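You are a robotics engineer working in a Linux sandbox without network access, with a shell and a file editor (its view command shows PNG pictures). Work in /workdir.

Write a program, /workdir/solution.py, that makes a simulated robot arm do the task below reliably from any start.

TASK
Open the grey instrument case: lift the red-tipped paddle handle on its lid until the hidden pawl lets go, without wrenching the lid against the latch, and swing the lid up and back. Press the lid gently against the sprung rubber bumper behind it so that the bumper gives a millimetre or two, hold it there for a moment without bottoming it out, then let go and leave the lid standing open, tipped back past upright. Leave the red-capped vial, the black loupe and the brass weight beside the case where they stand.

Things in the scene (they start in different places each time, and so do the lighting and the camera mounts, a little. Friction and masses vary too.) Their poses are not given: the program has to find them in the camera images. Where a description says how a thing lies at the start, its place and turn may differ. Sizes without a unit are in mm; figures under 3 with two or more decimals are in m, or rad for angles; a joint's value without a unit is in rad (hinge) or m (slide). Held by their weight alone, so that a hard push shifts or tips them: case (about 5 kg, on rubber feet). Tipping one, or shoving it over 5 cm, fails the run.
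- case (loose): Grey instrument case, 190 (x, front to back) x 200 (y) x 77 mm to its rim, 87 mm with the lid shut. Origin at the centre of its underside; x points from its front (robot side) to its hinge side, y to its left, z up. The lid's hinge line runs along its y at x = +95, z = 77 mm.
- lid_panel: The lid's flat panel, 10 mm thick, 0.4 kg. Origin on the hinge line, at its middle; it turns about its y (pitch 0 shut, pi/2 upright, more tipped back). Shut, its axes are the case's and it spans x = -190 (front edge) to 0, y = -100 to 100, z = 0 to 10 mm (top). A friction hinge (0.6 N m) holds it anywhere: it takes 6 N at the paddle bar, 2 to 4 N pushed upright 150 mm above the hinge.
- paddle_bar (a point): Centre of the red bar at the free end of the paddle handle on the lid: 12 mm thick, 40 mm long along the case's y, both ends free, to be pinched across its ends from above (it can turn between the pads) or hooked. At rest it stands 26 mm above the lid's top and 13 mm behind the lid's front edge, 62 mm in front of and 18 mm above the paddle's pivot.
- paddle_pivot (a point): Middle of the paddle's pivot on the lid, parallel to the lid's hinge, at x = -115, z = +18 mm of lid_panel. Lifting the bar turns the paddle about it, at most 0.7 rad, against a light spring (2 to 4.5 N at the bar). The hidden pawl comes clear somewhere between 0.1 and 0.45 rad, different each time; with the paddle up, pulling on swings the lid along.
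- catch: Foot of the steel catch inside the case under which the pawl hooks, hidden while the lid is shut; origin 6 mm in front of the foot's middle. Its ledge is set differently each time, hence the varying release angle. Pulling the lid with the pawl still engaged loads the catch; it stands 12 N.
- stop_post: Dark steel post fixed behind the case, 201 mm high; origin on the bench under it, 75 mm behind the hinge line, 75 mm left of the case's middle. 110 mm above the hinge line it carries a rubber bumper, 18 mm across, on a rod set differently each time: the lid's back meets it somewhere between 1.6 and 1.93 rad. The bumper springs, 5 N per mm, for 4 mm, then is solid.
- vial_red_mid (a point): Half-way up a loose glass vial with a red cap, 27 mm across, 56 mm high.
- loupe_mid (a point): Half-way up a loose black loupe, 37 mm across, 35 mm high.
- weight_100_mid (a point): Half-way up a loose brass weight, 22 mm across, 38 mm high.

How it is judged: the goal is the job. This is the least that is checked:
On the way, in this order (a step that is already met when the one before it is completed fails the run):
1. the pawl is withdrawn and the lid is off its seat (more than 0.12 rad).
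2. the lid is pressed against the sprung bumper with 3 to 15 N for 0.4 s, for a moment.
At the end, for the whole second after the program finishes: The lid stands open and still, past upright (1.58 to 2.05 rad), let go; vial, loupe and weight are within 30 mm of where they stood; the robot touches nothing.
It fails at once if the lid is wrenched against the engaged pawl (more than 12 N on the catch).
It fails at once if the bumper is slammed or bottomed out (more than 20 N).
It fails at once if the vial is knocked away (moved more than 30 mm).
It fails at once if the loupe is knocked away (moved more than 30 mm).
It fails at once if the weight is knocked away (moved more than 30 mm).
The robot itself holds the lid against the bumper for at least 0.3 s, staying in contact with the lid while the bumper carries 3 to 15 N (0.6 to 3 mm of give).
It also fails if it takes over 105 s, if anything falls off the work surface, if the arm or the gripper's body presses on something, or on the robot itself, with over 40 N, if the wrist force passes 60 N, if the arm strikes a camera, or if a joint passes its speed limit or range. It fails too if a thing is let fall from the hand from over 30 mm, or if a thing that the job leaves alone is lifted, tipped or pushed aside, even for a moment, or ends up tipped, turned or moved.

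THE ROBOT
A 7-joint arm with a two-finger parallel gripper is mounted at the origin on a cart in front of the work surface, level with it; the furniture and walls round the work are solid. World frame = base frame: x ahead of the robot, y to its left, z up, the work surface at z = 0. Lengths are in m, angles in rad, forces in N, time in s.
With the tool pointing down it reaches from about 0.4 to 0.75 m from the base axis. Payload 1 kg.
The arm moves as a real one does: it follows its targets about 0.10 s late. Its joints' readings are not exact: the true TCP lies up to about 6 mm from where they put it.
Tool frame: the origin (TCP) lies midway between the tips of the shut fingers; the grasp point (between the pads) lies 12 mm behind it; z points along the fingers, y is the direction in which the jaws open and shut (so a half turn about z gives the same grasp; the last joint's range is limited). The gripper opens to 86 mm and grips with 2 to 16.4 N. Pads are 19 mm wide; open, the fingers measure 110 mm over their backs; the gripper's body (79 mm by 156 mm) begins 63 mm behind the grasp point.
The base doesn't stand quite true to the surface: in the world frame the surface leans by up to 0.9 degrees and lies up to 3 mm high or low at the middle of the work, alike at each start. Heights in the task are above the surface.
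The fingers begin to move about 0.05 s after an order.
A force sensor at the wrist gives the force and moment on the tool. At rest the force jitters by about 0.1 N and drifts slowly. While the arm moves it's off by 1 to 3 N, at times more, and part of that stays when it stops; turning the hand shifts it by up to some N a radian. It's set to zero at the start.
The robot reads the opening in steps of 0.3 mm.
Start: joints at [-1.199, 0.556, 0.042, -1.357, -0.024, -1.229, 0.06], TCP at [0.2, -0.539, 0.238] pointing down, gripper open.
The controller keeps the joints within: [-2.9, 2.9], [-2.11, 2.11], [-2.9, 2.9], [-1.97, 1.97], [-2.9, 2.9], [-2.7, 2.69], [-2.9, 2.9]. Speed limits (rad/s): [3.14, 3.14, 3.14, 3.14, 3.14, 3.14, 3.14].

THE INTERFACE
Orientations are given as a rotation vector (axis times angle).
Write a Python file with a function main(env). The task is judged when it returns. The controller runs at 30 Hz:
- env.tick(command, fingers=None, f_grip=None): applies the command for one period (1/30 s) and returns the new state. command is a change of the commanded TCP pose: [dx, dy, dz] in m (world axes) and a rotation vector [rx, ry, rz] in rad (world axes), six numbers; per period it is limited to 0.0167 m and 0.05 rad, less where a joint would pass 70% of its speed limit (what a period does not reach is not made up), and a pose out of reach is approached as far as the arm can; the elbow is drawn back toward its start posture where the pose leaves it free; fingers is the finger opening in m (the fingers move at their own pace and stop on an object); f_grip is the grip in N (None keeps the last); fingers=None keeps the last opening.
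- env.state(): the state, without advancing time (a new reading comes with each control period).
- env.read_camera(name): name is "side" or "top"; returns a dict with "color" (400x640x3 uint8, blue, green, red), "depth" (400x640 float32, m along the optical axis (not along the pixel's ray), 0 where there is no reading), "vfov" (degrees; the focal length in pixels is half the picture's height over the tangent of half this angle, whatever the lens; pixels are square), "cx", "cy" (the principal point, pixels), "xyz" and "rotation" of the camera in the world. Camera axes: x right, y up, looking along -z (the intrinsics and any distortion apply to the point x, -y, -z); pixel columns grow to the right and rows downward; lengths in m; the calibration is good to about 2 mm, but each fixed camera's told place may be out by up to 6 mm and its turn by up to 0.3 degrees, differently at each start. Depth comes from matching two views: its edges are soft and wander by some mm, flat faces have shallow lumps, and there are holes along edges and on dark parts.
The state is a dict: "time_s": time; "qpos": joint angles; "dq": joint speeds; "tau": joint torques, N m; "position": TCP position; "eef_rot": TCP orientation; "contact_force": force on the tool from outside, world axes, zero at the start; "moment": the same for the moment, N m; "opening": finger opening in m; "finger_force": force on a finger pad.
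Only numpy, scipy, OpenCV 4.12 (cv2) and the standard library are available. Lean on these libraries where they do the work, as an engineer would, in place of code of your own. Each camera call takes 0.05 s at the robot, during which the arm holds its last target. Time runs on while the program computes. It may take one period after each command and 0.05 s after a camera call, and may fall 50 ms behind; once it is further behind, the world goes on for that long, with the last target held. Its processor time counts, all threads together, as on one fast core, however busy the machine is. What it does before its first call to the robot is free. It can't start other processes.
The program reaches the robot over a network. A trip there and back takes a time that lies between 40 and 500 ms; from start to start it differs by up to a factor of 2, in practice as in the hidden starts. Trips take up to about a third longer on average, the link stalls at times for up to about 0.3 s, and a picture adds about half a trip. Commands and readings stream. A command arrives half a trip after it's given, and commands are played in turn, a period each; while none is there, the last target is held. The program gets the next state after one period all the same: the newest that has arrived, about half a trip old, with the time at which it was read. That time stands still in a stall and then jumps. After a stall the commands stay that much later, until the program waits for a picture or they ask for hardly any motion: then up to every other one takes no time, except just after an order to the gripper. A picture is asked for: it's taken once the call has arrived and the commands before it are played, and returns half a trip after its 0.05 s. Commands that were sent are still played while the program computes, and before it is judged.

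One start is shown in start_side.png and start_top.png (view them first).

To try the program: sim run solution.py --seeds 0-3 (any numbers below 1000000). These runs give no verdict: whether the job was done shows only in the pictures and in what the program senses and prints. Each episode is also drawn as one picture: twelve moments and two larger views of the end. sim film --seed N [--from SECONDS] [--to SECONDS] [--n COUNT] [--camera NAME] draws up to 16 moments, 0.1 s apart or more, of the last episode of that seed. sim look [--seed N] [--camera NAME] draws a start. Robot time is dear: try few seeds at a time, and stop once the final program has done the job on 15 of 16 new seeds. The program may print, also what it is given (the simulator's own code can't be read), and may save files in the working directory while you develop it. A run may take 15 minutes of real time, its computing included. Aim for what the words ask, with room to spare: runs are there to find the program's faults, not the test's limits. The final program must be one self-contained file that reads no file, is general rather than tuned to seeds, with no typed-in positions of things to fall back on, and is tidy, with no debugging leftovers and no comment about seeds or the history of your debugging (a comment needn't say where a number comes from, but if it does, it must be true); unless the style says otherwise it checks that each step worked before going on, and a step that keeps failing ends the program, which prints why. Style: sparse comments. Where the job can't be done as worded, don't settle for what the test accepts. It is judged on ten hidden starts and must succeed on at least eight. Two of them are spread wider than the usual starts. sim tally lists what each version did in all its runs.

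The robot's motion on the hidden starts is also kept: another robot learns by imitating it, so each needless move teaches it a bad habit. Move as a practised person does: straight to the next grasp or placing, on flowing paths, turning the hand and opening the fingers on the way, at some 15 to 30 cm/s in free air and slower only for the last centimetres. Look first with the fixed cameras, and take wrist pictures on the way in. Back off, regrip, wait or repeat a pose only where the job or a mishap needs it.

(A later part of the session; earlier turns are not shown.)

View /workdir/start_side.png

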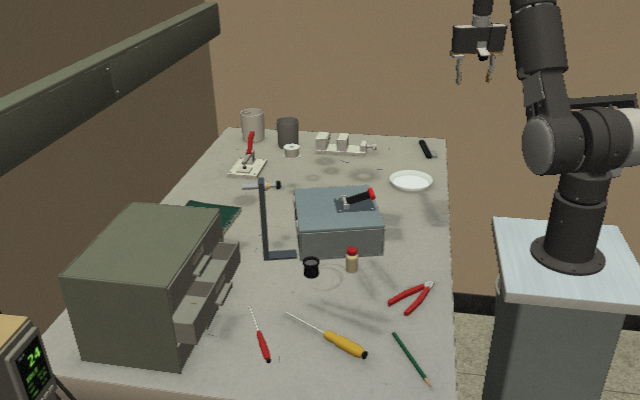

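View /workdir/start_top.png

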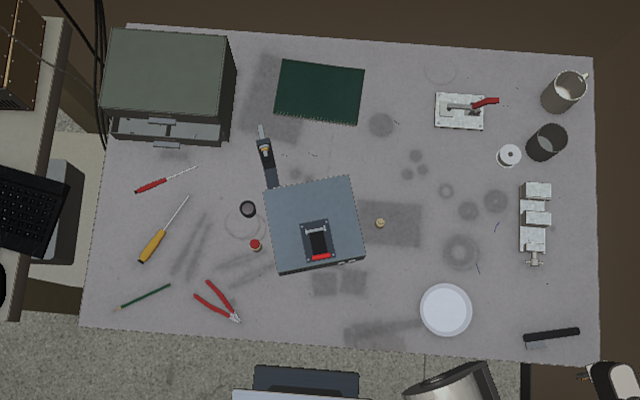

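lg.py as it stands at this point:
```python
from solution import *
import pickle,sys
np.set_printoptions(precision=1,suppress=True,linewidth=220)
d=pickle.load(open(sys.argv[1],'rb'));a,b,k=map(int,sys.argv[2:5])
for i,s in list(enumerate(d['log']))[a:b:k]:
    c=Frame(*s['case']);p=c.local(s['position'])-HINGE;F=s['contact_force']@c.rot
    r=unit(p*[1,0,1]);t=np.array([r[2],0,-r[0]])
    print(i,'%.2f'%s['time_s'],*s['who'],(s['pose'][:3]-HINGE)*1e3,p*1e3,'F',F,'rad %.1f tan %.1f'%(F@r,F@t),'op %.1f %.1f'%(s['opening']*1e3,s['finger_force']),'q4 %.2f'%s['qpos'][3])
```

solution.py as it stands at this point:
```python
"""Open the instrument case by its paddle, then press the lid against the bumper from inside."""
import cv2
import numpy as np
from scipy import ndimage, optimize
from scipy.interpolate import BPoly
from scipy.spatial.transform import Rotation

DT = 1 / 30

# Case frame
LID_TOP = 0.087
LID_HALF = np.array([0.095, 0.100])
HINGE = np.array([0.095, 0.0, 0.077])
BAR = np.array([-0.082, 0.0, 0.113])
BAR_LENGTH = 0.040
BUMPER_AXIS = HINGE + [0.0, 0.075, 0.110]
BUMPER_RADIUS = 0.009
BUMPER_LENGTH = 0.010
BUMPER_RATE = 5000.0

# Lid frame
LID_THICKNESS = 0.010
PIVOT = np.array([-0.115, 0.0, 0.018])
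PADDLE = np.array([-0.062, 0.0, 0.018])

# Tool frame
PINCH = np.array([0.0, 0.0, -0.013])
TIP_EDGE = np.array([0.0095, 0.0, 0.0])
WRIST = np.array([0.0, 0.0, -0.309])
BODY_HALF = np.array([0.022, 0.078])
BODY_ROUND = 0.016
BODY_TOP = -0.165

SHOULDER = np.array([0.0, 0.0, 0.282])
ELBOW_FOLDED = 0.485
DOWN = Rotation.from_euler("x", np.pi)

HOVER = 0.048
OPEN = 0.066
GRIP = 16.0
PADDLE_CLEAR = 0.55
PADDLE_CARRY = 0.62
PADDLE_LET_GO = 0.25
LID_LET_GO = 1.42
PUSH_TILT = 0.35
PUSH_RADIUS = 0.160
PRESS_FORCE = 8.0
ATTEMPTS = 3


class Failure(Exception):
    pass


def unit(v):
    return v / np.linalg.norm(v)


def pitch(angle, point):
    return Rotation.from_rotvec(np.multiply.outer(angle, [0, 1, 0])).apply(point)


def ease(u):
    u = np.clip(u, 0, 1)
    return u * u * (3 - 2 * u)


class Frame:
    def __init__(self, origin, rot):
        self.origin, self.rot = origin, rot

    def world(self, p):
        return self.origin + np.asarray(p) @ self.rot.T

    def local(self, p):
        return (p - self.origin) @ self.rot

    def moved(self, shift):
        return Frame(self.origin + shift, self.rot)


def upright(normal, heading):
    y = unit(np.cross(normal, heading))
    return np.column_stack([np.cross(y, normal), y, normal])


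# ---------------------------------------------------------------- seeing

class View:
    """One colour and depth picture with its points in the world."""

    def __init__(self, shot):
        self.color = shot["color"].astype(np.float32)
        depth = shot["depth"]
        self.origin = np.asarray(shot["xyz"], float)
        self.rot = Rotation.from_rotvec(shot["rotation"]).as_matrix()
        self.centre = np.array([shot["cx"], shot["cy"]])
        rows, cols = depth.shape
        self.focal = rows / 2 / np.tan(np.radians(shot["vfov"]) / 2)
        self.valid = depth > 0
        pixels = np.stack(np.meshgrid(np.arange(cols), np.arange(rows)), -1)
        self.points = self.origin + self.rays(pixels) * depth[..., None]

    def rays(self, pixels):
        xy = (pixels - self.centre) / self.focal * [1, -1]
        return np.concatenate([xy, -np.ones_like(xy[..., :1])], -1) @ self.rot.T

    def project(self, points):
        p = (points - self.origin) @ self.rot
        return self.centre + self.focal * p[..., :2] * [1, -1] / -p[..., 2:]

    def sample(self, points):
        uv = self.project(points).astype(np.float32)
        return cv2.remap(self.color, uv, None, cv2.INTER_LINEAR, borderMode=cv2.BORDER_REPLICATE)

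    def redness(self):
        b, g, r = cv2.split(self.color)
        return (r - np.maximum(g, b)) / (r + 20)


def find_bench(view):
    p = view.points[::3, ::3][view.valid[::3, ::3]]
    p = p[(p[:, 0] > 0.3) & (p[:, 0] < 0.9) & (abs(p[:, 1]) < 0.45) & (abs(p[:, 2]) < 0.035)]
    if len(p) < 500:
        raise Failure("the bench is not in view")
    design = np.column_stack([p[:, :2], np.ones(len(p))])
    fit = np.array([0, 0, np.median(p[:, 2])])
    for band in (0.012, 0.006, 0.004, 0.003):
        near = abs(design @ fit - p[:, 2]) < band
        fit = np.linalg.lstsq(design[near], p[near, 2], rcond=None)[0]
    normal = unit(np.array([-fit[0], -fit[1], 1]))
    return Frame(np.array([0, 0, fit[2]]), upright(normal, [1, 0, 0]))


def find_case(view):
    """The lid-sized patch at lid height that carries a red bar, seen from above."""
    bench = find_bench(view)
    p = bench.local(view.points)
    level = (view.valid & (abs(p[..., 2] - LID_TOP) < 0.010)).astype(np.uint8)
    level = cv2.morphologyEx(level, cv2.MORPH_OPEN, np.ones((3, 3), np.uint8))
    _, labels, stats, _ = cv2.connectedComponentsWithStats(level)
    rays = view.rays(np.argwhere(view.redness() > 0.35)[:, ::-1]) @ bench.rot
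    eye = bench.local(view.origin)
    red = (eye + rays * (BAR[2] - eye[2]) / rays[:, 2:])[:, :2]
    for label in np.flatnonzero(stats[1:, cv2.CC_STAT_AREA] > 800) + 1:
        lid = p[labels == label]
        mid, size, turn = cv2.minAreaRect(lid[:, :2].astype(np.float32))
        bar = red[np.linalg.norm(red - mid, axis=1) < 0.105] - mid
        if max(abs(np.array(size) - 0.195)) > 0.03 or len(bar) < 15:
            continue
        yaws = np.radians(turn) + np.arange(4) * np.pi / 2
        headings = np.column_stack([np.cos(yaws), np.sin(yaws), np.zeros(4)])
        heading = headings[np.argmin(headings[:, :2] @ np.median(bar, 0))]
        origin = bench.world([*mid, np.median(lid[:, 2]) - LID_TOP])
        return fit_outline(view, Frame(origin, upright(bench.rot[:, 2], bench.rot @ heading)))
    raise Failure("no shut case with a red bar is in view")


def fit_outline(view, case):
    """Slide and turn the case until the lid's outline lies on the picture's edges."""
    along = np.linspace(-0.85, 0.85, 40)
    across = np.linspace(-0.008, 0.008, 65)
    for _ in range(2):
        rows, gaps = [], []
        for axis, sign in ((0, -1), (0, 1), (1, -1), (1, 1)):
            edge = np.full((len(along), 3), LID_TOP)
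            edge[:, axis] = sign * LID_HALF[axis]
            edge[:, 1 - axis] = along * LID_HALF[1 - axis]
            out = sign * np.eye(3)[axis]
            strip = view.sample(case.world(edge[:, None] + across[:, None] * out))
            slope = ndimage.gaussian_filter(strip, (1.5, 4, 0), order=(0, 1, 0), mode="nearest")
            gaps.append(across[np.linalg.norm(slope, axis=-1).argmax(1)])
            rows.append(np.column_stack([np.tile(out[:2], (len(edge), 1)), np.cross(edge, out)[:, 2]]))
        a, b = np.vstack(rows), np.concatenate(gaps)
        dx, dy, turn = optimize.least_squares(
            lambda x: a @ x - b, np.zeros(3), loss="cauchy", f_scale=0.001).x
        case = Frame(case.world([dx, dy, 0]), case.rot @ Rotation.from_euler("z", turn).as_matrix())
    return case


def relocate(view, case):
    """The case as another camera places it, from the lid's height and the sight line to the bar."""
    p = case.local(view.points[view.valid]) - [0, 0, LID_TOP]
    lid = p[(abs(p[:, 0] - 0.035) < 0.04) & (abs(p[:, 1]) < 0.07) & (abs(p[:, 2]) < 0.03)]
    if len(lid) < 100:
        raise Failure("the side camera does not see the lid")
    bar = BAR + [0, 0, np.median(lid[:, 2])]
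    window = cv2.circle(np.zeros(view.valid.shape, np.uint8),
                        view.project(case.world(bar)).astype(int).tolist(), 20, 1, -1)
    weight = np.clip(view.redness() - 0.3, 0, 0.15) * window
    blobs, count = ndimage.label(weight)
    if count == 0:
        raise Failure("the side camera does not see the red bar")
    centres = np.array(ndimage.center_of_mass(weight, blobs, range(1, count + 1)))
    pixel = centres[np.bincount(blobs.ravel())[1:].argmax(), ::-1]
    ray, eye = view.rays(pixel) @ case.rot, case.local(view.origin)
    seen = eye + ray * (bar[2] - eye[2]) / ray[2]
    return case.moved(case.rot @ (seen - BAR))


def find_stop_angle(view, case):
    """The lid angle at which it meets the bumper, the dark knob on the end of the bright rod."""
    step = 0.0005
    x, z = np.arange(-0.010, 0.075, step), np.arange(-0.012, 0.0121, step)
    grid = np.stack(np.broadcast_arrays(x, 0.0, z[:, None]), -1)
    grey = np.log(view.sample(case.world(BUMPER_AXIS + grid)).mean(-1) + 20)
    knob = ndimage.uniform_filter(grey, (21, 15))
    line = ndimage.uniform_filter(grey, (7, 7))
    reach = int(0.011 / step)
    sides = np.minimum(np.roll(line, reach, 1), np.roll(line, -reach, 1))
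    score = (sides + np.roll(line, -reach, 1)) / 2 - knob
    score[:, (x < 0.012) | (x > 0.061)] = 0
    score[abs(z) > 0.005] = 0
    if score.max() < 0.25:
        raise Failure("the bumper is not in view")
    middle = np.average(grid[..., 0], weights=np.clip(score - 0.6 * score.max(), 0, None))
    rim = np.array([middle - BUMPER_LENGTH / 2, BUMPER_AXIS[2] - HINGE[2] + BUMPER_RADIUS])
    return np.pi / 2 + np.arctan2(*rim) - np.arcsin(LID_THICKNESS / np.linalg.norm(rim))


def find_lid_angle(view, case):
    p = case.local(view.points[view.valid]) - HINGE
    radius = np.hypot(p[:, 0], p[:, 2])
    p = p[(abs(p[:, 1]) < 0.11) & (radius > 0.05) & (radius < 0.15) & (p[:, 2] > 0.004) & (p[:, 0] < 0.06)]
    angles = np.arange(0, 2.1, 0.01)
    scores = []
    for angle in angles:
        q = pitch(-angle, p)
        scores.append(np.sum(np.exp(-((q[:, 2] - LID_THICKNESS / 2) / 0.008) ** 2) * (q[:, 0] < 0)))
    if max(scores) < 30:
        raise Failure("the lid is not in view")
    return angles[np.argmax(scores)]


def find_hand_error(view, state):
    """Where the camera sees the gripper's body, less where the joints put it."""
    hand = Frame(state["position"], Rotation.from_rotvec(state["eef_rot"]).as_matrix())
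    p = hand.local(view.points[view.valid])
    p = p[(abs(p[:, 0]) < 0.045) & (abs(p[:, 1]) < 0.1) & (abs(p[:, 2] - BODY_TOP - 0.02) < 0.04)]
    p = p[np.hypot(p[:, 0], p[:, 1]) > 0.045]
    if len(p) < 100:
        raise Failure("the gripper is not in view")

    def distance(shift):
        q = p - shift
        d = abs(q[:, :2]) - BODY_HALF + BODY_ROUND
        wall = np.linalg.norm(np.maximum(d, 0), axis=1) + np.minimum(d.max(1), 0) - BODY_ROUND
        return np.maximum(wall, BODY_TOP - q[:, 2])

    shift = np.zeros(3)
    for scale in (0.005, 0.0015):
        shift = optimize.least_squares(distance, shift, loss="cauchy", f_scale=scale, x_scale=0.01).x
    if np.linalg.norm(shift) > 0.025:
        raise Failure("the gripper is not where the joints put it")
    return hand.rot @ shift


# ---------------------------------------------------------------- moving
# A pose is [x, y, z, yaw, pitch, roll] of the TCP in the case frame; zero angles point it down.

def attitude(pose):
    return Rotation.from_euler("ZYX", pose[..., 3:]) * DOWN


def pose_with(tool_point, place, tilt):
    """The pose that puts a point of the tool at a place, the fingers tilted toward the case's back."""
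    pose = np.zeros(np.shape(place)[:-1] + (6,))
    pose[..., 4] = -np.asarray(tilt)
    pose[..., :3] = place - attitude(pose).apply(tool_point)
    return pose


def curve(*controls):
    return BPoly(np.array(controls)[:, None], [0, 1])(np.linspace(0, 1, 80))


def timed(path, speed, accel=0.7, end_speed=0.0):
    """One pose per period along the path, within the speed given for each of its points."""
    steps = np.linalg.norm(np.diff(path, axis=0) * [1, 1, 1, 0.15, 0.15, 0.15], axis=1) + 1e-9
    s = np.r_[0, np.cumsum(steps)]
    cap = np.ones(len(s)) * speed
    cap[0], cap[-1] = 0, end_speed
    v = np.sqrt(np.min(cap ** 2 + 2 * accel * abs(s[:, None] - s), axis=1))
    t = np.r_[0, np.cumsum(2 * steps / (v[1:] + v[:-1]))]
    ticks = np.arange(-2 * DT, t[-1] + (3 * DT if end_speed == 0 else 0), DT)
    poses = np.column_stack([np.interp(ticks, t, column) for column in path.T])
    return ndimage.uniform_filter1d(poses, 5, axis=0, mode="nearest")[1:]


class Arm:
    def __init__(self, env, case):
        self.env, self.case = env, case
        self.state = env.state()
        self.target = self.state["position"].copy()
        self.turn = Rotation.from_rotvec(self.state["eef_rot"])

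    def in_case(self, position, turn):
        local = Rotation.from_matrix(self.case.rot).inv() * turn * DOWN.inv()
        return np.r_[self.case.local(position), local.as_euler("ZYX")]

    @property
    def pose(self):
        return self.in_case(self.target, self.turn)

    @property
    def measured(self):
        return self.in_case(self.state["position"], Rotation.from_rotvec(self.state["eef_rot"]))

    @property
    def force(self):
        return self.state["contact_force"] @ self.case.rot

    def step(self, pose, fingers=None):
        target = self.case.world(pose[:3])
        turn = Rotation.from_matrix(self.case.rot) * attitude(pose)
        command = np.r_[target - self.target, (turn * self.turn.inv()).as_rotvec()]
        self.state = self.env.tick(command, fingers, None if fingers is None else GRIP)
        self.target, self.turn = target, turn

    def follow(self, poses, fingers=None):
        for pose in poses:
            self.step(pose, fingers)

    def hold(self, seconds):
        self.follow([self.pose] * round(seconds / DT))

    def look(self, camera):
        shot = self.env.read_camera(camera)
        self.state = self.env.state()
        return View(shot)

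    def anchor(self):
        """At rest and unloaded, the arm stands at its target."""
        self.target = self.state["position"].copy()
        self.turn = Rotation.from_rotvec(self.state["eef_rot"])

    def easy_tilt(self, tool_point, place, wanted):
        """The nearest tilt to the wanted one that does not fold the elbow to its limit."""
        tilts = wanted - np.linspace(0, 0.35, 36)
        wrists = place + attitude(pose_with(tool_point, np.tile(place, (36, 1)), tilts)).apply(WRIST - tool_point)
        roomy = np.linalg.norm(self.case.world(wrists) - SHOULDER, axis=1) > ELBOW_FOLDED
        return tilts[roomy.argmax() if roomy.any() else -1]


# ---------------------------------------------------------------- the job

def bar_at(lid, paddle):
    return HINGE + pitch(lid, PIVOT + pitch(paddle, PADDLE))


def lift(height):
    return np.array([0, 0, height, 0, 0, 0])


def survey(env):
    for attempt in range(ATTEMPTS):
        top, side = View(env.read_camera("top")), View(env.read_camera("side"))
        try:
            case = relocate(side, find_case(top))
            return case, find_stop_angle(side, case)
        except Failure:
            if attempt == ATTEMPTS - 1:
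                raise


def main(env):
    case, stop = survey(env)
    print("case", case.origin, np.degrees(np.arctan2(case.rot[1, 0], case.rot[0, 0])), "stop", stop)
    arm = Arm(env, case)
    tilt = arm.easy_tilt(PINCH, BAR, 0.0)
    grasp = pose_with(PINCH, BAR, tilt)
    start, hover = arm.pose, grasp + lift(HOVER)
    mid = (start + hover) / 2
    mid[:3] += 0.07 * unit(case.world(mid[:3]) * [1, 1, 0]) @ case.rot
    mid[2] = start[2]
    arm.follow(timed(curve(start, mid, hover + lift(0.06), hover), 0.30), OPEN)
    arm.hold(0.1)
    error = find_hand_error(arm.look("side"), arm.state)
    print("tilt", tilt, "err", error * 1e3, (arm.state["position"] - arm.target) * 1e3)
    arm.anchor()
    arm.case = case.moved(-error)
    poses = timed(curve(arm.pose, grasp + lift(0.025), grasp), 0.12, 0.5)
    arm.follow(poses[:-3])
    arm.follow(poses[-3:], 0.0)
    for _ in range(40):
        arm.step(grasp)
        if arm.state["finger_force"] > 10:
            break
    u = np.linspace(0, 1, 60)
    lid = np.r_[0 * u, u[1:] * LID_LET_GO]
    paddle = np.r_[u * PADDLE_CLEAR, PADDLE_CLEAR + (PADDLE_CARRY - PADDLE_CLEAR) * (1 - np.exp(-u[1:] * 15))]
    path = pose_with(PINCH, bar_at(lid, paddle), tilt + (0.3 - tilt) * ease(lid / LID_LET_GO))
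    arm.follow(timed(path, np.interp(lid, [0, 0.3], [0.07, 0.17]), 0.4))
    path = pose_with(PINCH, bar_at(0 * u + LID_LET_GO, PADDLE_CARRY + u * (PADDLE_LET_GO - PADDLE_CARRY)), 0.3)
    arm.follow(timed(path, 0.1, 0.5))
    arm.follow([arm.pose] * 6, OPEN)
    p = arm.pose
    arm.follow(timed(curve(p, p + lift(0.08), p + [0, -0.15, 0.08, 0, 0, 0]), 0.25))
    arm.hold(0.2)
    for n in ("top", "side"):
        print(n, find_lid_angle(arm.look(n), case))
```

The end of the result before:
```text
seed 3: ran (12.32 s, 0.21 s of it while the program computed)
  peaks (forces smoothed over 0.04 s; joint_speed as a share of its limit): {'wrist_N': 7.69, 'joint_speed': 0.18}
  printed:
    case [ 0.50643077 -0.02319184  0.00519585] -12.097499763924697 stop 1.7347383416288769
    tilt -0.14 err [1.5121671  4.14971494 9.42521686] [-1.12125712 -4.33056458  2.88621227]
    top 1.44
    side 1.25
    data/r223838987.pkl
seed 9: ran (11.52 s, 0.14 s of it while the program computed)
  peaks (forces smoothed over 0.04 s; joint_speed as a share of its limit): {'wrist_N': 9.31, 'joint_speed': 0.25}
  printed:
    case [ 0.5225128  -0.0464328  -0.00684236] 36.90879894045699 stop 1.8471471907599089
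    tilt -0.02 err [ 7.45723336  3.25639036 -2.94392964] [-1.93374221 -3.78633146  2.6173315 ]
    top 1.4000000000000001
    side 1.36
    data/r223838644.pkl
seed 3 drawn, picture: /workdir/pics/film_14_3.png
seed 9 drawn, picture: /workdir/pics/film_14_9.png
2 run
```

```bash
cd /workdir; python3 lg.py data/r223838987.pkl 80 400 3;python3 lg.py data/r223838644.pkl 80 400 3; python3 -c "
import pickle,cv2,numpy as np
r=[]
for f in ('data/r223838987.pkl','data/r223838644.pkl'):
    s=pickle.load(open(f,'rb'))['shots']
    r.append(np.hstack([cv2.resize(s[k][1]['color'][y:y+180,220:420],None,fx=4,fy=4,interpolation=2) for k,y in((-2,110),(-1,90))]))
cv2.imwrite('pics/b.png',np.vstack(r))"
```

View /workdir/pics/b.png

View /workdir/pics/film_14_3.png

```text
80 3.39 [-178.8   -0.    71.1] [-176.3   -7.1   90.5] F [-0.5 -0.7 -0.5] rad 0.2 tan -0.6 op 66.0 0.0 q4 -1.87
83 3.93 [-178.4   -0.2   83.1] [-178.7   -0.1   83.1] F [-0.1  0.3 -0. ] rad 0.0 tan -0.0 op 66.0 0.0 q4 -1.87
86 4.03 [-178.5   -0.2   80.3] [-178.5    0.    83. ] F [-0.  -0.1 -0.2] rad -0.1 tan -0.2 op 66.0 0.0 q4 -1.87
89 4.13 [-178.5   -0.2   72.9] [-177.7    0.3   83.3] F [-0.1  0.1 -0.1] rad 0.0 tan -0.1 op 66.0 0.0 q4 -1.87
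92 4.23 [-178.6   -0.1   61.8] [-177.3    0.4   83.1] F [-0.   0.1  0.1] rad 0.0 tan 0.0 op 66.0 0.0 q4 -1.87
95 4.33 [-178.7   -0.1   49.9] [-176.8    0.7   81. ] F [-0.  -0.1 -0.1] rad -0.0 tan -0.1 op 66.0 0.0 q4 -1.87
98 4.42 [-178.8   -0.    38.1] [-174.8    1.3   75.3] F [-0.2  0.2  0.4] rad 0.3 tan 0.3 op 66.0 0.0 q4 -1.87
101 4.53 [-178.8   -0.    28.8] [-173.5    1.8   65.3] F [-0.1  0.6  0.3] rad 0.2 tan 0.3 op 66.0 0.0 q4 -1.87
104 4.62 [-178.8   -0.    24.2] [-175.6    1.4   52.3] F [-0.9  0.1  0.1] rad 0.9 tan -0.2 op 66.0 0.0 q4 -1.89
107 4.72 [-178.8   -0.    23.2] [-176.4    1.2   40.2] F [-0.1  0.6 -0.6] rad -0.1 tan -0.6 op 66.0 0.0 q4 -1.89
110 4.83 [-178.8   -0.    23.1] [-177.2    1.1   30.2] F [-0.3  0.6 -0.9] rad 0.1 tan -0.9 op 66.0 0.0 q4 -1.90
113 4.92 [-178.8   -0.    23.1] [-177.6    1.    24.7] F [ 0.1  0.2 -1. ] rad -0.2 tan -1.0 op 66.0 0.0 q4 -1.90
116 5.03 [-178.8   -0.    23.1] [-177.5    1.    23.3] F [ 0.1  0.1 -0.5] rad -0.1 tan -0.5 op 54.7 0.0 q4 -1.90
119 5.12 [-178.8   -0.    23.1] [-178.3    1.6   23.1] F [-0.2  4.   0.1] rad 0.2 tan 0.1 op 39.8 16.0 q4 -1.90
122 5.22 [-178.6   -0.    23.8] [-178.3    1.5   23.1] F [0.7 1.5 1.1] rad -0.6 tan 1.2 op 39.8 16.0 q4 -1.90
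125 5.33 [-177.5   -0.    26.9] [-178.3    1.5   23. ] F [1.1 1.8 1.5] rad -0.9 tan 1.6 op 39.8 16.0 q4 -1.90
128 5.42 [-175.1   -0.    32.6] [-178.3    1.5   23. ] F [0.1 1.9 1.8] rad 0.1 tan 1.8 op 39.8 16.0 q4 -1.90
131 5.53 [-171.8   -0.    38.8] [-178.2    1.5   23.2] F [ 0.1  1.9 -1.2] rad -0.3 tan -1.2 op 39.8 16.0 q4 -1.90
134 5.62 [-167.8   -0.    44.5] [-177.8    1.4   24.6] F [ 0.8  2.1 -4.3] rad -1.4 tan -4.2 op 39.8 16.0 q4 -1.89
137 5.73 [-163.3   -0.    49.8] [-176.7    1.5   28.2] F [-0.2  2.5 -4.5] rad -0.5 tan -4.5 op 39.8 16.0 q4 -1.88
140 5.83 [-159.    -0.    55.5] [-174.     1.4   34.2] F [-0.5  2.7 -5. ] rad -0.4 tan -5.0 op 39.8 16.0 q4 -1.86
143 5.92 [-154.9   -0.    62.5] [-169.8    1.3   41.2] F [-2.4  3.4 -5.3] rad 1.1 tan -5.7 op 39.8 16.0 q4 -1.84
146 6.02 [-149.9   -0.    70.7] [-165.4    1.3   47. ] F [-2.   2.4 -6. ] rad 0.2 tan -6.3 op 39.8 16.0 q4 -1.83
149 6.13 [-143.6   -0.    80.2] [-159.2    1.3   53.8] F [-0.5  1.6 -7.7] rad -2.0 tan -7.4 op 39.8 16.0 q4 -1.80
152 6.23 [-135.4   -0.    91. ] [-155.3    1.2   61. ] F [-2.4  1.8 -7.4] rad -0.5 tan -7.7 op 39.8 16.0 q4 -1.78
155 6.33 [-125.    -0.   102.5] [-151.     1.1   68.7] F [-2.6  2.  -7.4] rad -0.7 tan -7.8 op 39.8 16.0 q4 -1.77
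158 6.43 [-113.2   -0.   113.5] [-144.5    1.1   78.9] F [-2.3  1.7 -7.7] rad -1.7 tan -7.8 op 39.8 16.0 q4 -1.74
161 6.53 [-100.6   -0.   123.4] [-137.4    1.    88.6] F [-4.2  1.2 -7.4] rad -0.5 tan -8.5 op 39.8 16.0 q4 -1.72
164 6.63 [-87.2  -0.  131.9] [-126.3    0.8  101.1] F [-3.3  3.2 -5.9] rad -1.1 tan -6.7 op 39.8 16.0 q4 -1.70
167 6.72 [-73.2  -0.  139.3] [-115.7    0.6  111.6] F [-3.1  2.8 -6.6] rad -2.3 tan -6.9 op 39.8 16.0 q4 -1.68
170 6.83 [-58.7  -0.  145.4] [-102.9    0.4  122.5] F [-5.5  2.  -5.4] rad -0.6 tan -7.7 op 39.8 16.0 q4 -1.66
173 6.92 [-43.6  -0.  150.3] [-90.7   0.3 130.5] F [-4.9  1.8 -4. ] rad -0.5 tan -6.3 op 39.8 16.0 q4 -1.65
176 7.03 [-28.   -0.  153.8] [-77.4   0.1 138.1] F [-4.5  0.8 -3.9] rad -1.2 tan -5.8 op 39.4 16.0 q4 -1.63
179 7.12 [-12.  -0. 156.] [-63.1  -0.1 144.6] F [-5.1  1.6 -4. ] rad -1.6 tan -6.2 op 39.4 16.0 q4 -1.62
182 7.23 [  4.4  -0.  156.8] [-47.1  -0.4 151.2] F [-4.9  0.9 -4. ] rad -2.4 tan -5.8 op 39.4 16.0 q4 -1.61
185 7.32 [ 20.1  -0.  156.1] [-33.9  -0.5 157.2] F [-6.1  0.6 -2.8] rad -1.5 tan -6.5 op 39.4 16.0 q4 -1.59
188 7.42 [ 32.9  -0.  154.5] [-15.7  -0.8 161.9] F [-5.4  1.6 -1.7] rad -1.1 tan -5.6 op 39.1 16.0 q4 -1.57
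191 7.53 [ 41.7  -0.  152.8] [  0.   -0.9 163.4] F [-2.9  0.1 -0.7] rad -0.7 tan -2.9 op 39.1 16.0 q4 -1.55
194 7.62 [ 46.3  -0.  151.7] [  8.1  -0.8 163.2] F [-6.2 -1.5  0.1] rad -0.2 tan -6.2 op 39.1 16.0 q4 -1.54
197 7.72 [ 48.1  -0.  151.2] [ 22.3  -1.  161.1] F [-4.7 -2.3  0.8] rad 0.1 tan -4.8 op 38.8 16.0 q4 -1.52
200 7.83 [ 48.4  -0.  151.2] [ 36.3  -1.3 159.7] F [-3.9 -1.9  1.9] rad 1.0 tan -4.2 op 38.8 16.0 q4 -1.49
203 7.92 [ 47.2  -0.  152.3] [ 44.9  -1.5 157.6] F [-3.9 -0.7  3.2] rad 2.0 tan -4.6 op 38.8 16.0 q4 -1.47
206 8.03 [ 42.7  -0.  155.8] [ 49.2  -1.4 154.8] F [-4.  -1.2  3.2] rad 1.9 tan -4.8 op 38.4 16.0 q4 -1.46
209 8.12 [ 35.5  -0.  160.4] [ 50.8  -1.3 153.3] F [-3.5 -1.9  3.2] rad 1.9 tan -4.4 op 38.4 16.0 q4 -1.46
212 8.22 [ 30.1  -0.  163.1] [ 51.   -1.3 153.1] F [-3.3 -1.9  3. ] rad 1.8 tan -4.1 op 38.4 16.0 q4 -1.46
215 8.32 [ 28.5  -0.  163.9] [ 50.8  -1.3 153.2] F [-2.6 -2.2  3.5] rad 2.5 tan -3.6 op 38.4 16.0 q4 -1.46
218 8.43 [ 28.4   0.  163.9] [ 47.3  -1.1 156.3] F [-0.4 -3.9  4.7] rad 4.3 tan -1.8 op 38.4 16.0 q4 -1.46
221 8.53 [ 28.4   0.  163.9] [ 40.   -1.1 161.8] F [-0.7 -3.8  4.3] rad 4.0 tan -1.7 op 38.8 16.0 q4 -1.48
224 8.62 [ 28.4  -0.  164.1] [ 34.3  -1.  165.1] F [-0.9 -4.2  4.9] rad 4.6 tan -1.9 op 38.8 16.0 q4 -1.49
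227 8.72 [ 28.4  -0.1 166.4] [ 32.5  -0.9 166. ] F [-0.4 -4.4  5.2] rad 5.0 tan -1.4 op 38.8 16.0 q4 -1.50
230 8.83 [ 28.4  -0.9 174.3] [ 29.8   4.7 162.3] F [-0.5  0.8 -0.8] rad -0.9 tan -0.3 op 50.0 0.0 q4 -1.50
233 8.93 [ 28.4  -5.  188.8] [ 29.5   6.2 163.6] F [0.1 0.1 0.4] rad 0.5 tan 0.0 op 62.9 0.0 q4 -1.50
236 9.03 [ 28.4 -16.5 206.7] [ 27.9   3.1 162.1] F [-0.1 -0.1 -1.1] rad -1.1 tan 0.1 op 65.6 0.0 q4 -1.50
239 9.12 [ 28.4 -35.4 221.9] [ 26.6   3.  163.7] F [ 0.1  0.  -1.1] rad -1.0 tan 0.3 op 66.0 0.0 q4 -1.50
242 9.22 [ 28.4 -58.1 232. ] [ 26.5   2.  172.8] F [-0.2  0.7 -1.3] rad -1.4 tan 0.0 op 66.0 0.0 q4 -1.49
245 9.32 [ 28.4 -82.3 238.2] [ 28.   -3.5 190.2] F [-0.4 -0.5 -0.3] rad -0.3 tan -0.3 op 66.0 0.0 q4 -1.46
248 9.43 [  28.4 -106.5  241.7] [ 28.4 -19.8 209.8] F [-1.  -0.   0.3] rad 0.2 tan -1.0 op 66.0 0.0 q4 -1.43
251 9.53 [  28.4 -127.2  243.3] [ 28.8 -39.4 224.6] F [-0.3  0.1  1.2] rad 1.1 tan -0.5 op 66.0 0.0 q4 -1.41
254 9.62 [  28.4 -141.1  243.8] [ 28.7 -61.  233.2] F [-0.5 -0.2  1. ] rad 0.9 tan -0.6 op 66.0 0.0 q4 -1.40
257 9.73 [  28.4 -147.9  243.9] [ 28.5 -87.5 239.2] F [ 0.3 -0.6  0.4] rad 0.5 tan 0.3 op 66.0 0.0 q4 -1.38
260 9.82 [  28.4 -149.9  243.9] [  28.3 -109.7  242. ] F [-0.  -0.5  0.1] rad 0.1 tan -0.0 op 66.0 0.0 q4 -1.37
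263 9.93 [  28.4 -150.   243.9] [  27.8 -130.3  243.9] F [ 0.6 -0.7  0.4] rad 0.4 tan 0.6 op 66.0 0.0 q4 -1.36
266 10.03 [  28.4 -150.   243.9] [  27.9 -143.2  245.8] F [-0.6 -0.1 -0.4] rad -0.5 tan -0.6 op 66.0 0.0 q4 -1.36
80 3.23 [-177.3    0.    71. ] [-176.3   -2.7   83.9] F [ 1.   0.5 -0.2] rad -1.0 tan 0.2 op 66.0 0.0 q4 -1.90
83 3.65 [-173.3   -3.6   69.9] [-173.    -3.8   70.5] F [ 0.3  0.6 -0.1] rad -0.3 tan -0.0 op 66.0 0.0 q4 -1.90
86 3.75 [-174.    -3.    65.8] [-172.3   -4.5   70.8] F [-0.1  0.4 -0.2] rad 0.0 tan -0.2 op 66.0 0.0 q4 -1.90
89 3.85 [-175.2   -1.9   57. ] [-172.    -4.9   70.5] F [-0.2  0.2 -0. ] rad 0.1 tan -0.1 op 66.0 0.0 q4 -1.89
92 3.95 [-176.3   -0.8   45.5] [-171.8   -4.9   68. ] F [-0.1  0.4 -0. ] rad 0.1 tan -0.1 op 66.0 0.0 q4 -1.89
95 4.05 [-177.    -0.2   34.3] [-170.2   -6.6   62.3] F [ 0.5 -0.1  0.3] rad -0.4 tan 0.4 op 66.0 0.0 q4 -1.89
98 4.15 [-177.2   -0.    26.5] [-172.    -4.4   51. ] F [0.5 0.7 0.4] rad -0.3 tan 0.5 op 66.0 0.0 q4 -1.90
101 4.25 [-177.3   -0.    23.4] [-174.1   -2.4   38.5] F [-0.   0.1 -0.3] rad -0.0 tan -0.3 op 66.0 0.0 q4 -1.91
104 4.35 [-177.3   -0.    23. ] [-174.9   -1.4   29. ] F [ 0.3  0.8 -0.3] rad -0.3 tan -0.3 op 66.0 0.0 q4 -1.92
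107 4.44 [-177.3   -0.    23. ] [-175.3   -1.1   24.5] F [ 0.5  0.6 -0.7] rad -0.6 tan -0.6 op 66.0 0.0 q4 -1.92
110 4.54 [-177.3   -0.    23. ] [-175.5   -1.    23.2] F [ 0.   0.4 -0.1] rad -0.1 tan -0.1 op 54.7 0.0 q4 -1.92
113 4.65 [-177.3   -0.    23. ] [-176.1   -1.6   23.2] F [ 0.8 -0.2 -1.5] rad -1.0 tan -1.3 op 39.8 16.0 q4 -1.92
116 4.75 [-177.1   -0.    23.6] [-176.2   -1.5   23.1] F [ 0.9 -2.7 -1.2] rad -1.1 tan -1.1 op 39.8 16.0 q4 -1.92
119 4.85 [-176.    -0.    26.8] [-176.2   -1.5   23.1] F [ 0.2 -2.3 -1.2] rad -0.3 tan -1.2 op 39.8 16.0 q4 -1.92
122 4.95 [-173.6   -0.    32.5] [-176.1   -1.5   23.2] F [-0.1 -2.6 -2.4] rad -0.3 tan -2.4 op 39.8 16.0 q4 -1.91
125 5.04 [-170.3   -0.    38.7] [-175.7   -1.5   24.6] F [-0.2 -3.7 -4.1] rad -0.3 tan -4.1 op 39.8 16.0 q4 -1.91
128 5.15 [-166.3   -0.    44.4] [-174.8   -1.4   27.3] F [-0.8 -4.8 -4.7] rad 0.1 tan -4.7 op 39.8 16.0 q4 -1.90
131 5.24 [-161.7   -0.    49.7] [-172.2   -1.5   33. ] F [-1.1 -4.9 -4.6] rad 0.2 tan -4.7 op 39.8 16.0 q4 -1.88
134 5.34 [-157.4   -0.    55.4] [-168.9   -1.5   38.9] F [-1.3 -5.5 -5.3] rad 0.0 tan -5.5 op 39.8 16.0 q4 -1.87
137 5.45 [-153.3   -0.    62.4] [-164.8   -1.6   44.7] F [-1.2 -5.  -5.5] rad -0.2 tan -5.6 op 39.8 16.0 q4 -1.86
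140 5.55 [-148.4   -0.    70.7] [-160.5   -1.6   49.9] F [-1.  -5.6 -6.1] rad -0.8 tan -6.2 op 39.8 16.0 q4 -1.84
143 5.65 [-142.1   -0.    80.2] [-156.2   -1.6   56.1] F [-1.9 -5.6 -7. ] rad -0.6 tan -7.2 op 39.8 16.0 q4 -1.82
146 5.75 [-133.8   -0.    91.1] [-152.5   -1.7   63.7] F [-2.3 -6.4 -6.5] rad -0.4 tan -6.9 op 39.8 16.0 q4 -1.81
149 5.85 [-123.3   -0.   102.9] [-147.3   -1.8   72.6] F [-1.7 -5.2 -7.5] rad -1.8 tan -7.5 op 39.8 16.0 q4 -1.79
152 5.95 [-111.2   -0.   114.2] [-141.    -2.    82.7] F [-2.  -4.8 -6.7] rad -1.6 tan -6.8 op 39.8 16.0 q4 -1.77
155 6.05 [-98.3  -0.  124.2] [-133.6   -2.2   93.8] F [-1.7 -4.4 -6.9] rad -2.6 tan -6.6 op 39.8 16.0 q4 -1.75
158 6.14 [-84.5  -0.  133. ] [-124.5   -2.4  104.2] F [-3.1 -4.5 -6. ] rad -1.5 tan -6.6 op 39.8 16.0 q4 -1.72
161 6.25 [-70.   -0.  140.5] [-111.8   -2.6  115.5] F [-4.2 -3.2 -5. ] rad -0.7 tan -6.5 op 39.8 16.0 q4 -1.70
164 6.35 [-54.9  -0.  146.6] [-99.2  -2.8 124.5] F [-5.4 -2.7 -4.3] rad -0.0 tan -6.9 op 39.8 16.0 q4 -1.68
167 6.45 [-39.2  -0.  151.4] [-85.6  -3.1 132.2] F [-6.1 -3.  -3.2] rad 0.6 tan -6.8 op 39.8 16.0 q4 -1.66
170 6.54 [-23.1  -0.  154.7] [-73.   -3.2 138.3] F [-4.3 -2.9 -3.2] rad -0.8 tan -5.3 op 39.4 16.0 q4 -1.64
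173 6.65 [ -6.6  -0.  156.5] [-56.5  -3.5 145.5] F [-5.3 -1.8 -2.9] rad -0.8 tan -5.9 op 39.4 16.0 q4 -1.61
176 6.75 [  9.9  -0.  156.7] [-39.9  -3.8 152.1] F [-5.4 -2.7 -1.7] rad -0.3 tan -5.7 op 39.4 16.0 q4 -1.59
179 6.84 [ 25.   -0.  155.6] [-24.6  -4.  155. ] F [-5.6 -2.  -0.3] rad 0.6 tan -5.6 op 39.4 16.0 q4 -1.57
182 6.95 [ 36.5  -0.  153.9] [ -6.4  -4.3 156.1] F [-5.8 -2.3  1.3] rad 1.5 tan -5.8 op 39.1 16.0 q4 -1.55
185 7.04 [ 43.7  -0.  152.3] [  8.8  -4.5 155.9] F [-5.3 -1.7  1.1] rad 0.8 tan -5.4 op 39.1 16.0 q4 -1.53
188 7.15 [ 47.1  -0.  151.5] [ 24.6  -4.7 155.4] F [-4.5 -2.9  3.5] rad 2.7 tan -5.0 op 39.1 16.0 q4 -1.50
191 7.25 [ 48.4  -0.  151.2] [ 35.8  -4.8 154.2] F [-4.5 -2.8  3. ] rad 1.9 tan -5.0 op 38.8 16.0 q4 -1.48
194 7.35 [ 48.2  -0.  151.3] [ 43.2  -4.7 153.1] F [-3.4 -4.1  3.7] rad 2.7 tan -4.3 op 38.8 16.0 q4 -1.47
197 7.45 [ 46.1  -0.  153.1] [ 45.7  -4.7 152.6] F [-3.9 -4.3  3.7] rad 2.5 tan -4.8 op 38.8 16.0 q4 -1.46
200 7.55 [ 40.4  -0.  157.4] [ 46.5  -4.6 152.5] F [-4.  -4.9  2.7] rad 1.4 tan -4.6 op 38.8 16.0 q4 -1.46
203 7.65 [ 33.3  -0.  161.6] [ 46.5  -4.6 152.6] F [-4.1 -5.   3. ] rad 1.6 tan -4.8 op 38.8 16.0 q4 -1.46
206 7.75 [ 29.3  -0.  163.5] [ 45.1  -4.4 153.9] F [-3.5 -5.5  1.6] rad 0.6 tan -3.8 op 38.8 16.0 q4 -1.46
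209 7.85 [ 28.4  -0.  163.9] [ 39.   -4.3 158.7] F [-3.2 -5.6  0.2] rad -0.5 tan -3.1 op 38.8 16.0 q4 -1.47
212 7.95 [ 28.4  -0.  163.9] [ 34.2  -4.3 161.8] F [-3.4 -5.8  0.4] rad -0.3 tan -3.4 op 38.8 16.0 q4 -1.48
215 8.05 [ 28.4  -0.  163.9] [ 32.5  -4.3 162.7] F [-3.  -6.2  0.3] rad -0.3 tan -3.0 op 38.8 16.0 q4 -1.48
218 8.15 [ 28.4  -0.  164.4] [ 32.9  -1.4 162.4] F [-1.1 -1.5  0. ] rad -0.2 tan -1.0 op 46.2 0.0 q4 -1.48
221 8.25 [ 28.4  -0.2 168.3] [ 35.6   4.6 161.2] F [ 1.   1.2 -0.1] rad 0.1 tan 1.0 op 61.5 0.0 q4 -1.49
224 8.35 [ 28.4  -1.7 178.5] [ 32.2   0.  162.6] F [-0.2 -0.5 -0.2] rad -0.3 tan -0.2 op 65.6 0.0 q4 -1.49
227 8.44 [ 28.4  -7.9 194.6] [ 31.2   2.3 164.2] F [ 0.2  0.5 -0.8] rad -0.7 tan 0.3 op 66.0 0.0 q4 -1.49
230 8.54 [ 28.4 -22.1 212.3] [ 29.    2.5 170.1] F [-1.5  0.1 -0.3] rad -0.5 tan -1.5 op 66.0 0.0 q4 -1.48
233 8.64 [ 28.4 -42.7 225.8] [ 30.9  -1.1 186. ] F [ 0.3  2.  -0.6] rad -0.6 tan 0.4 op 66.0 0.0 q4 -1.44
236 8.74 [ 28.4 -66.1 234.4] [ 29.6 -13.7 204.4] F [ 0.1  1.9 -0.1] rad -0.1 tan 0.1 op 66.0 0.0 q4 -1.39
239 8.85 [ 28.4 -90.5 239.6] [ 29.7 -34.9 227.1] F [-0.  -0.2  1. ] rad 1.0 tan -0.2 op 66.0 0.0 q4 -1.31
242 8.95 [  28.4 -114.   242.4] [ 29.8 -56.5 237.3] F [-0.3  1.2 -1. ] rad -1.0 tan -0.2 op 66.0 0.0 q4 -1.24
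245 9.05 [  28.4 -132.6  243.5] [ 29.2 -81.  243.1] F [-0.6  0.2 -1.2] rad -1.2 tan -0.4 op 66.0 0.0 q4 -1.16
248 9.15 [  28.4 -144.   243.8] [  29.2 -105.2  246.3] F [0.  0.7 0.3] rad 0.3 tan -0.0 op 66.0 0.0 q4 -1.08
251 9.24 [  28.4 -148.9  243.9] [  28.6 -124.8  247. ] F [ 0.  -0.5  0.4] rad 0.4 tan 0.0 op 66.0 0.0 q4 -1.02
254 9.35 [  28.4 -150.   243.9] [  28.1 -140.8  246.7] F [-0.1 -0.1 -0.5] rad -0.5 tan -0.1 op 66.0 0.0 q4 -0.96
257 9.45 [  28.4 -150.   243.9] [  28.3 -147.8  246.5] F [-0.7  0.1 -0.6] rad -0.7 tan -0.6 op 66.0 0.0 q4 -0.94
260 9.55 [  28.4 -150.   243.9] [  29.6 -149.7  246.2] F [ 0.1  0.1 -0.1] rad -0.1 tan 0.1 op 66.0 0.0 q4 -0.93
```

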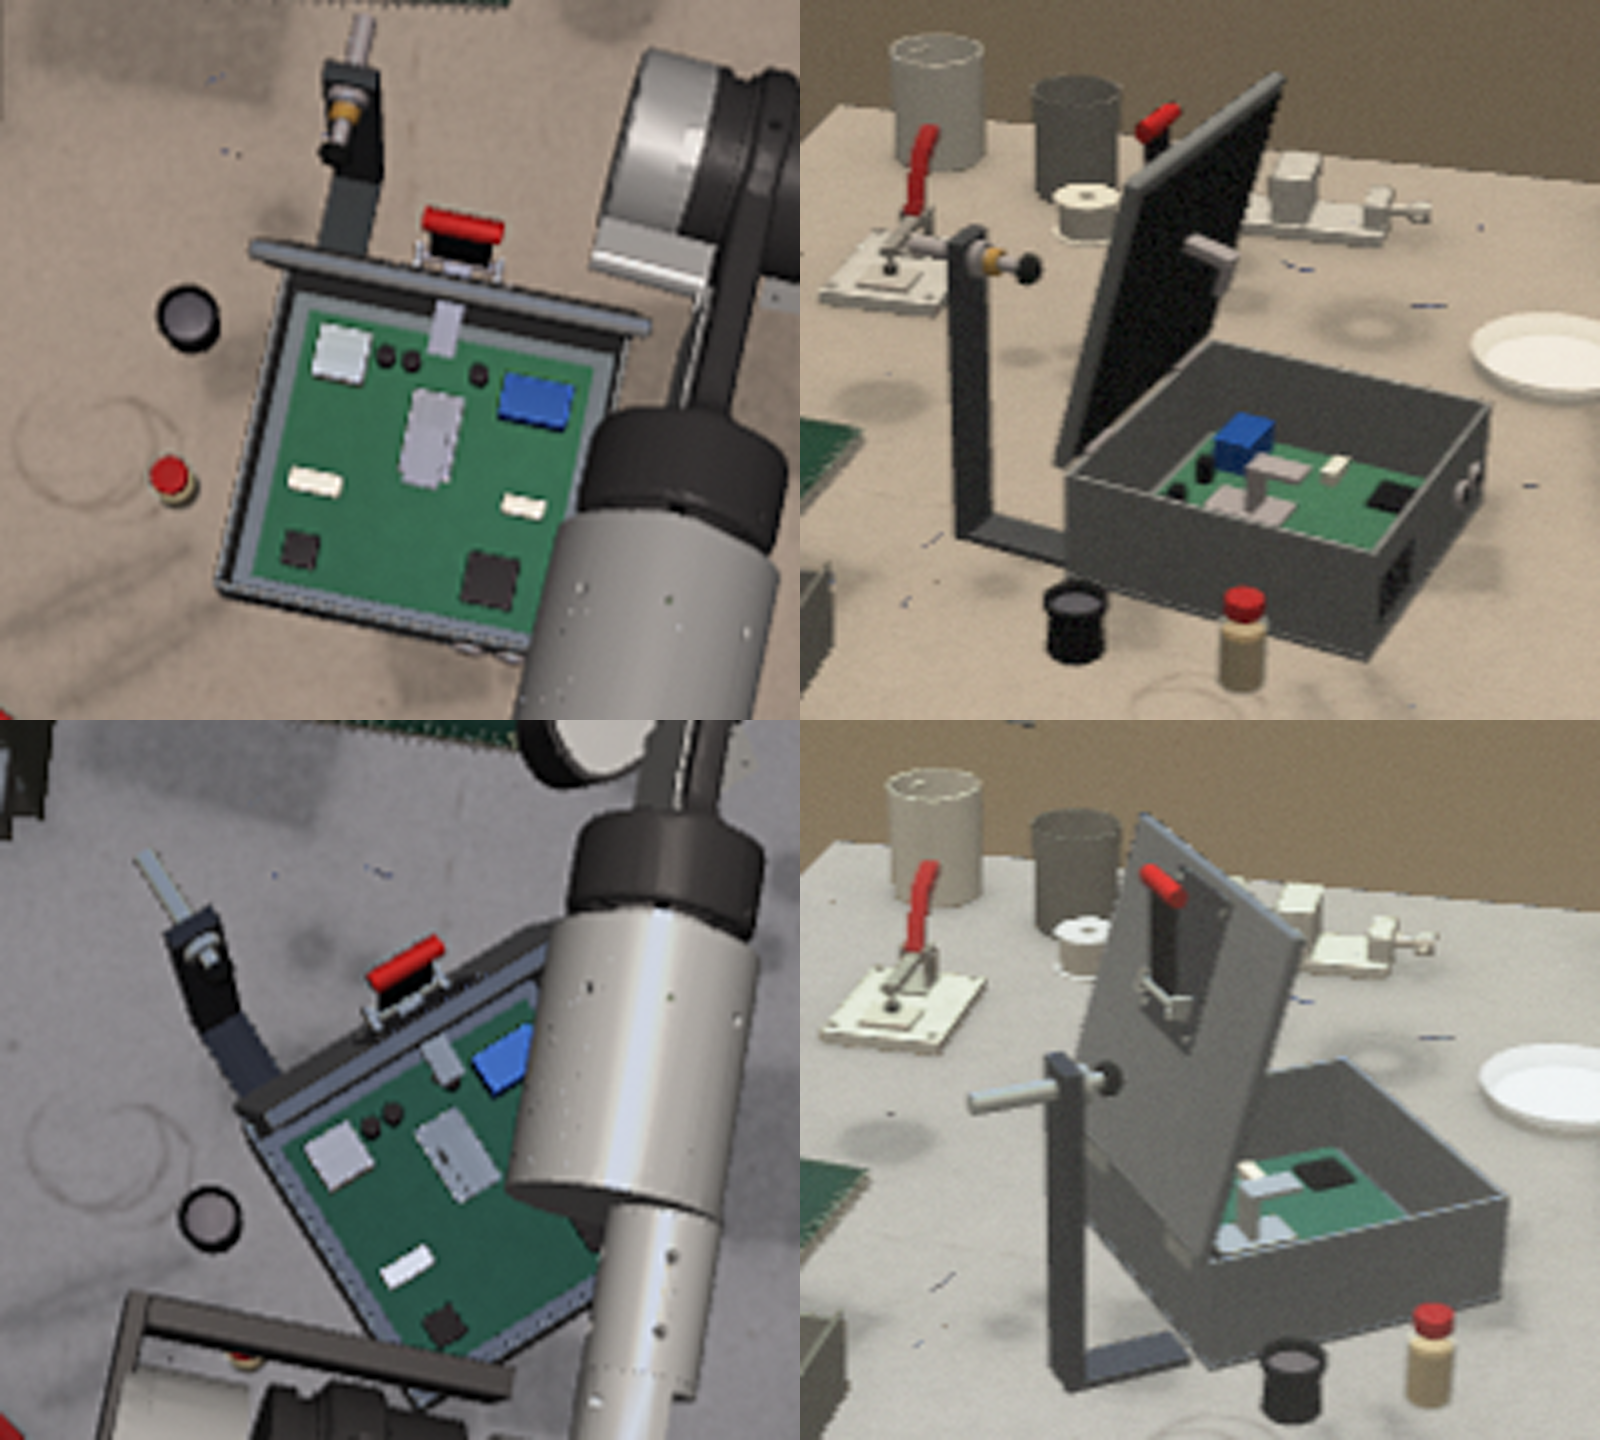

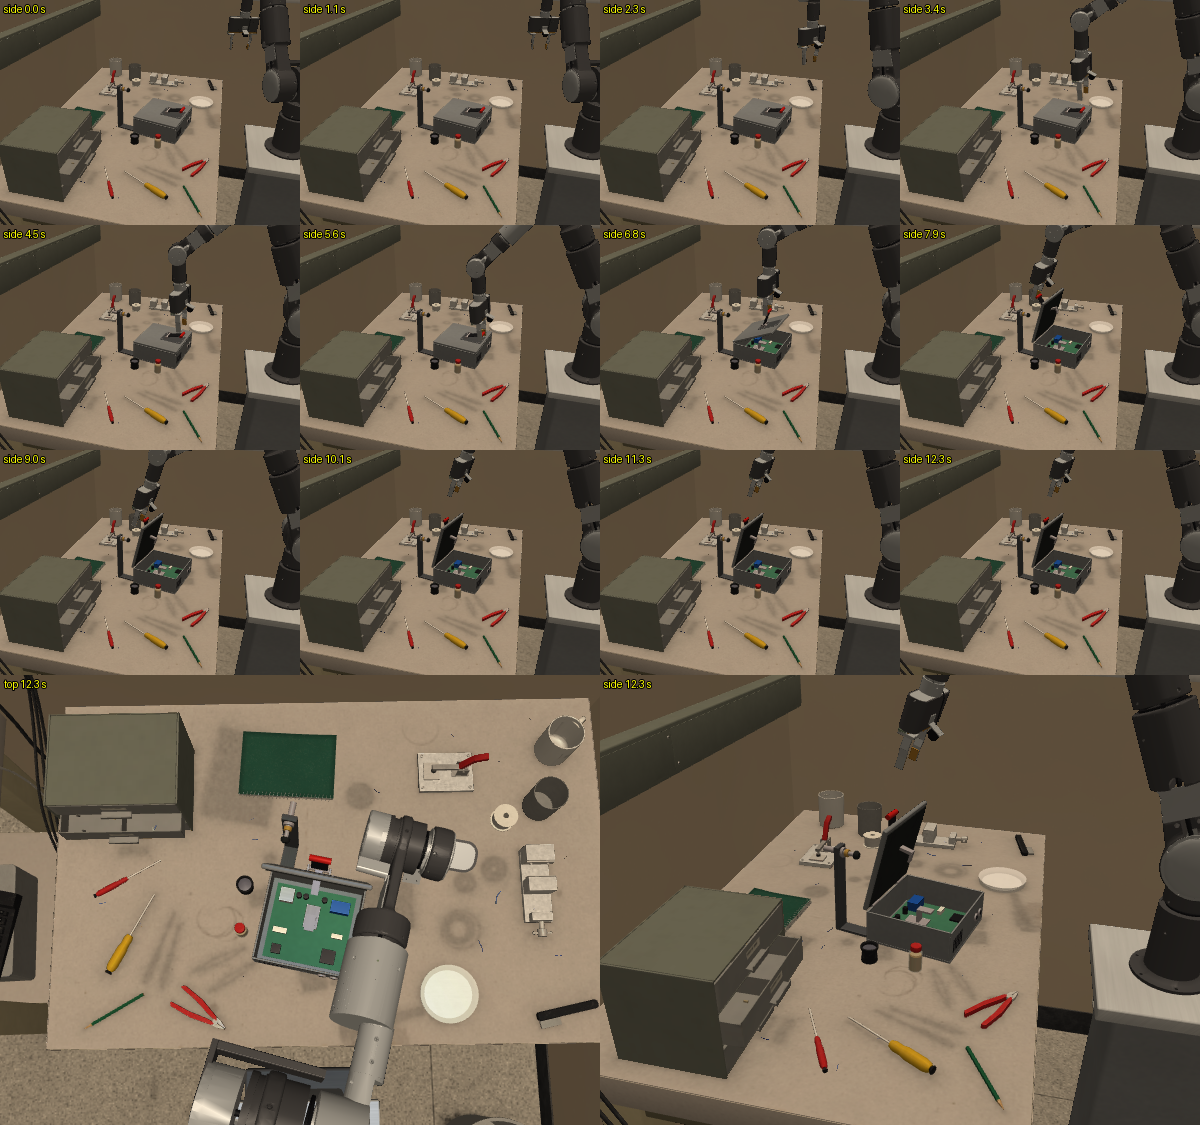

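```bash
cd /workdir; python3 - <<'E'
s=open('solution.py').read()
i=s.index("    arm.follow(timed(path, np.interp(lid")
s=s[:i]+'''    arm.look("side")
    ps=timed(path, np.interp(lid, [0, 0.3], [0.07, 0.17]), 0.4)
    arm.follow(timed(path[:62],.07,.4));arm.hold(.2);arm.look("side")
    arm.follow(timed(path[61:90],.15,.4));arm.hold(.2);arm.look("side")
    arm.follow(timed(path[89:],.15,.4));arm.hold(.2);arm.look("side")
    path = pose_with(PINCH, bar_at(0 * u + LID_LET_GO, PADDLE_CARRY + u * (PADDLE_LET_GO - PADDLE_CARRY)), 0.3)
    arm.follow(timed(path, 0.1, 0.5));arm.hold(.2);arm.look("side")
    arm.follow([arm.pose] * 6, OPEN)
    p = arm.pose
    tp=arm.easy_tilt(TIP_EDGE,HINGE+pitch(1.2,[-PUSH_RADIUS,0,0]),PUSH_TILT)
    at=lambda a:pose_with(TIP_EDGE,HINGE+pitch(a,[-PUSH_RADIUS,0,0]),tp)
    e=at(1.2)
    arm.follow(timed(curve(p, p + lift(0.09), e + [-.04, 0, 0.11, 0, 0, 0],e+[-.03,0,0,0,0,0],e), 0.2))
    arm.hold(.2);arm.look("side")
    arm.follow(timed(at(np.linspace(1.2,stop-.08,50)),.06))
    a=stop-.08;T=[]
    for k in range(200):
        a+=.006*DT/PUSH_RADIUS;arm.step(at(a));T.append(-arm.force@pitch(a,[0,0,1.]))
        if k>25 and np.mean(T[-2:])>np.median(T[12:25])+4:break
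    arm.hold(1.0);arm.look("side")
    p=arm.pose
    arm.follow(timed(curve(p,p+[-.03,0,0,0,0,0],p+[-.05,0,.04,0,0,0]),.15))
    arm.hold(0.2)
    for n in ("top", "side"):
        print(n, find_lid_angle(arm.look(n), case))
'''
open('exp.py','w').write(s)
E
cat exp.py rec.py > dev.py; sim run dev.py --seeds 3,9
```

```text
seed 3: ran (24.54 s, 0.12 s of it while the program computed)
  peaks (forces smoothed over 0.04 s; joint_speed as a share of its limit): {'wrist_N': 8.92, 'joint_speed': 0.22}
  printed:
    case [ 0.50643077 -0.02319184  0.00519585] -12.097499763924697 stop 1.7347383416288769
    tilt -0.14 err [1.5121671  4.14971494 9.42521686] [-1.12125712 -4.33056458  2.88621227]
    top 1.69
    side 1.6500000000000001
    data/r223900114.pkl
seed 9: ran (22.41 s, 0.2 s of it while the program computed)
  peaks (forces smoothed over 0.04 s; joint_speed as a share of its limit): {'wrist_N': 9.74, 'joint_speed': 0.22}
  printed:
    case [ 0.5225128  -0.0464328  -0.00684236] 36.90879894045699 stop 1.8471471907599089
    tilt -0.02 err [ 7.45723336  3.25639036 -2.94392964] [-1.93374221 -3.78633146  2.6173315 ]
    top 1.82
    side 1.94
    data/r223898931.pkl
seed 3 drawn, picture: /workdir/pics/film_16_3.png
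seed 9 drawn, picture: /workdir/pics/film_16_9.png
2 run
```

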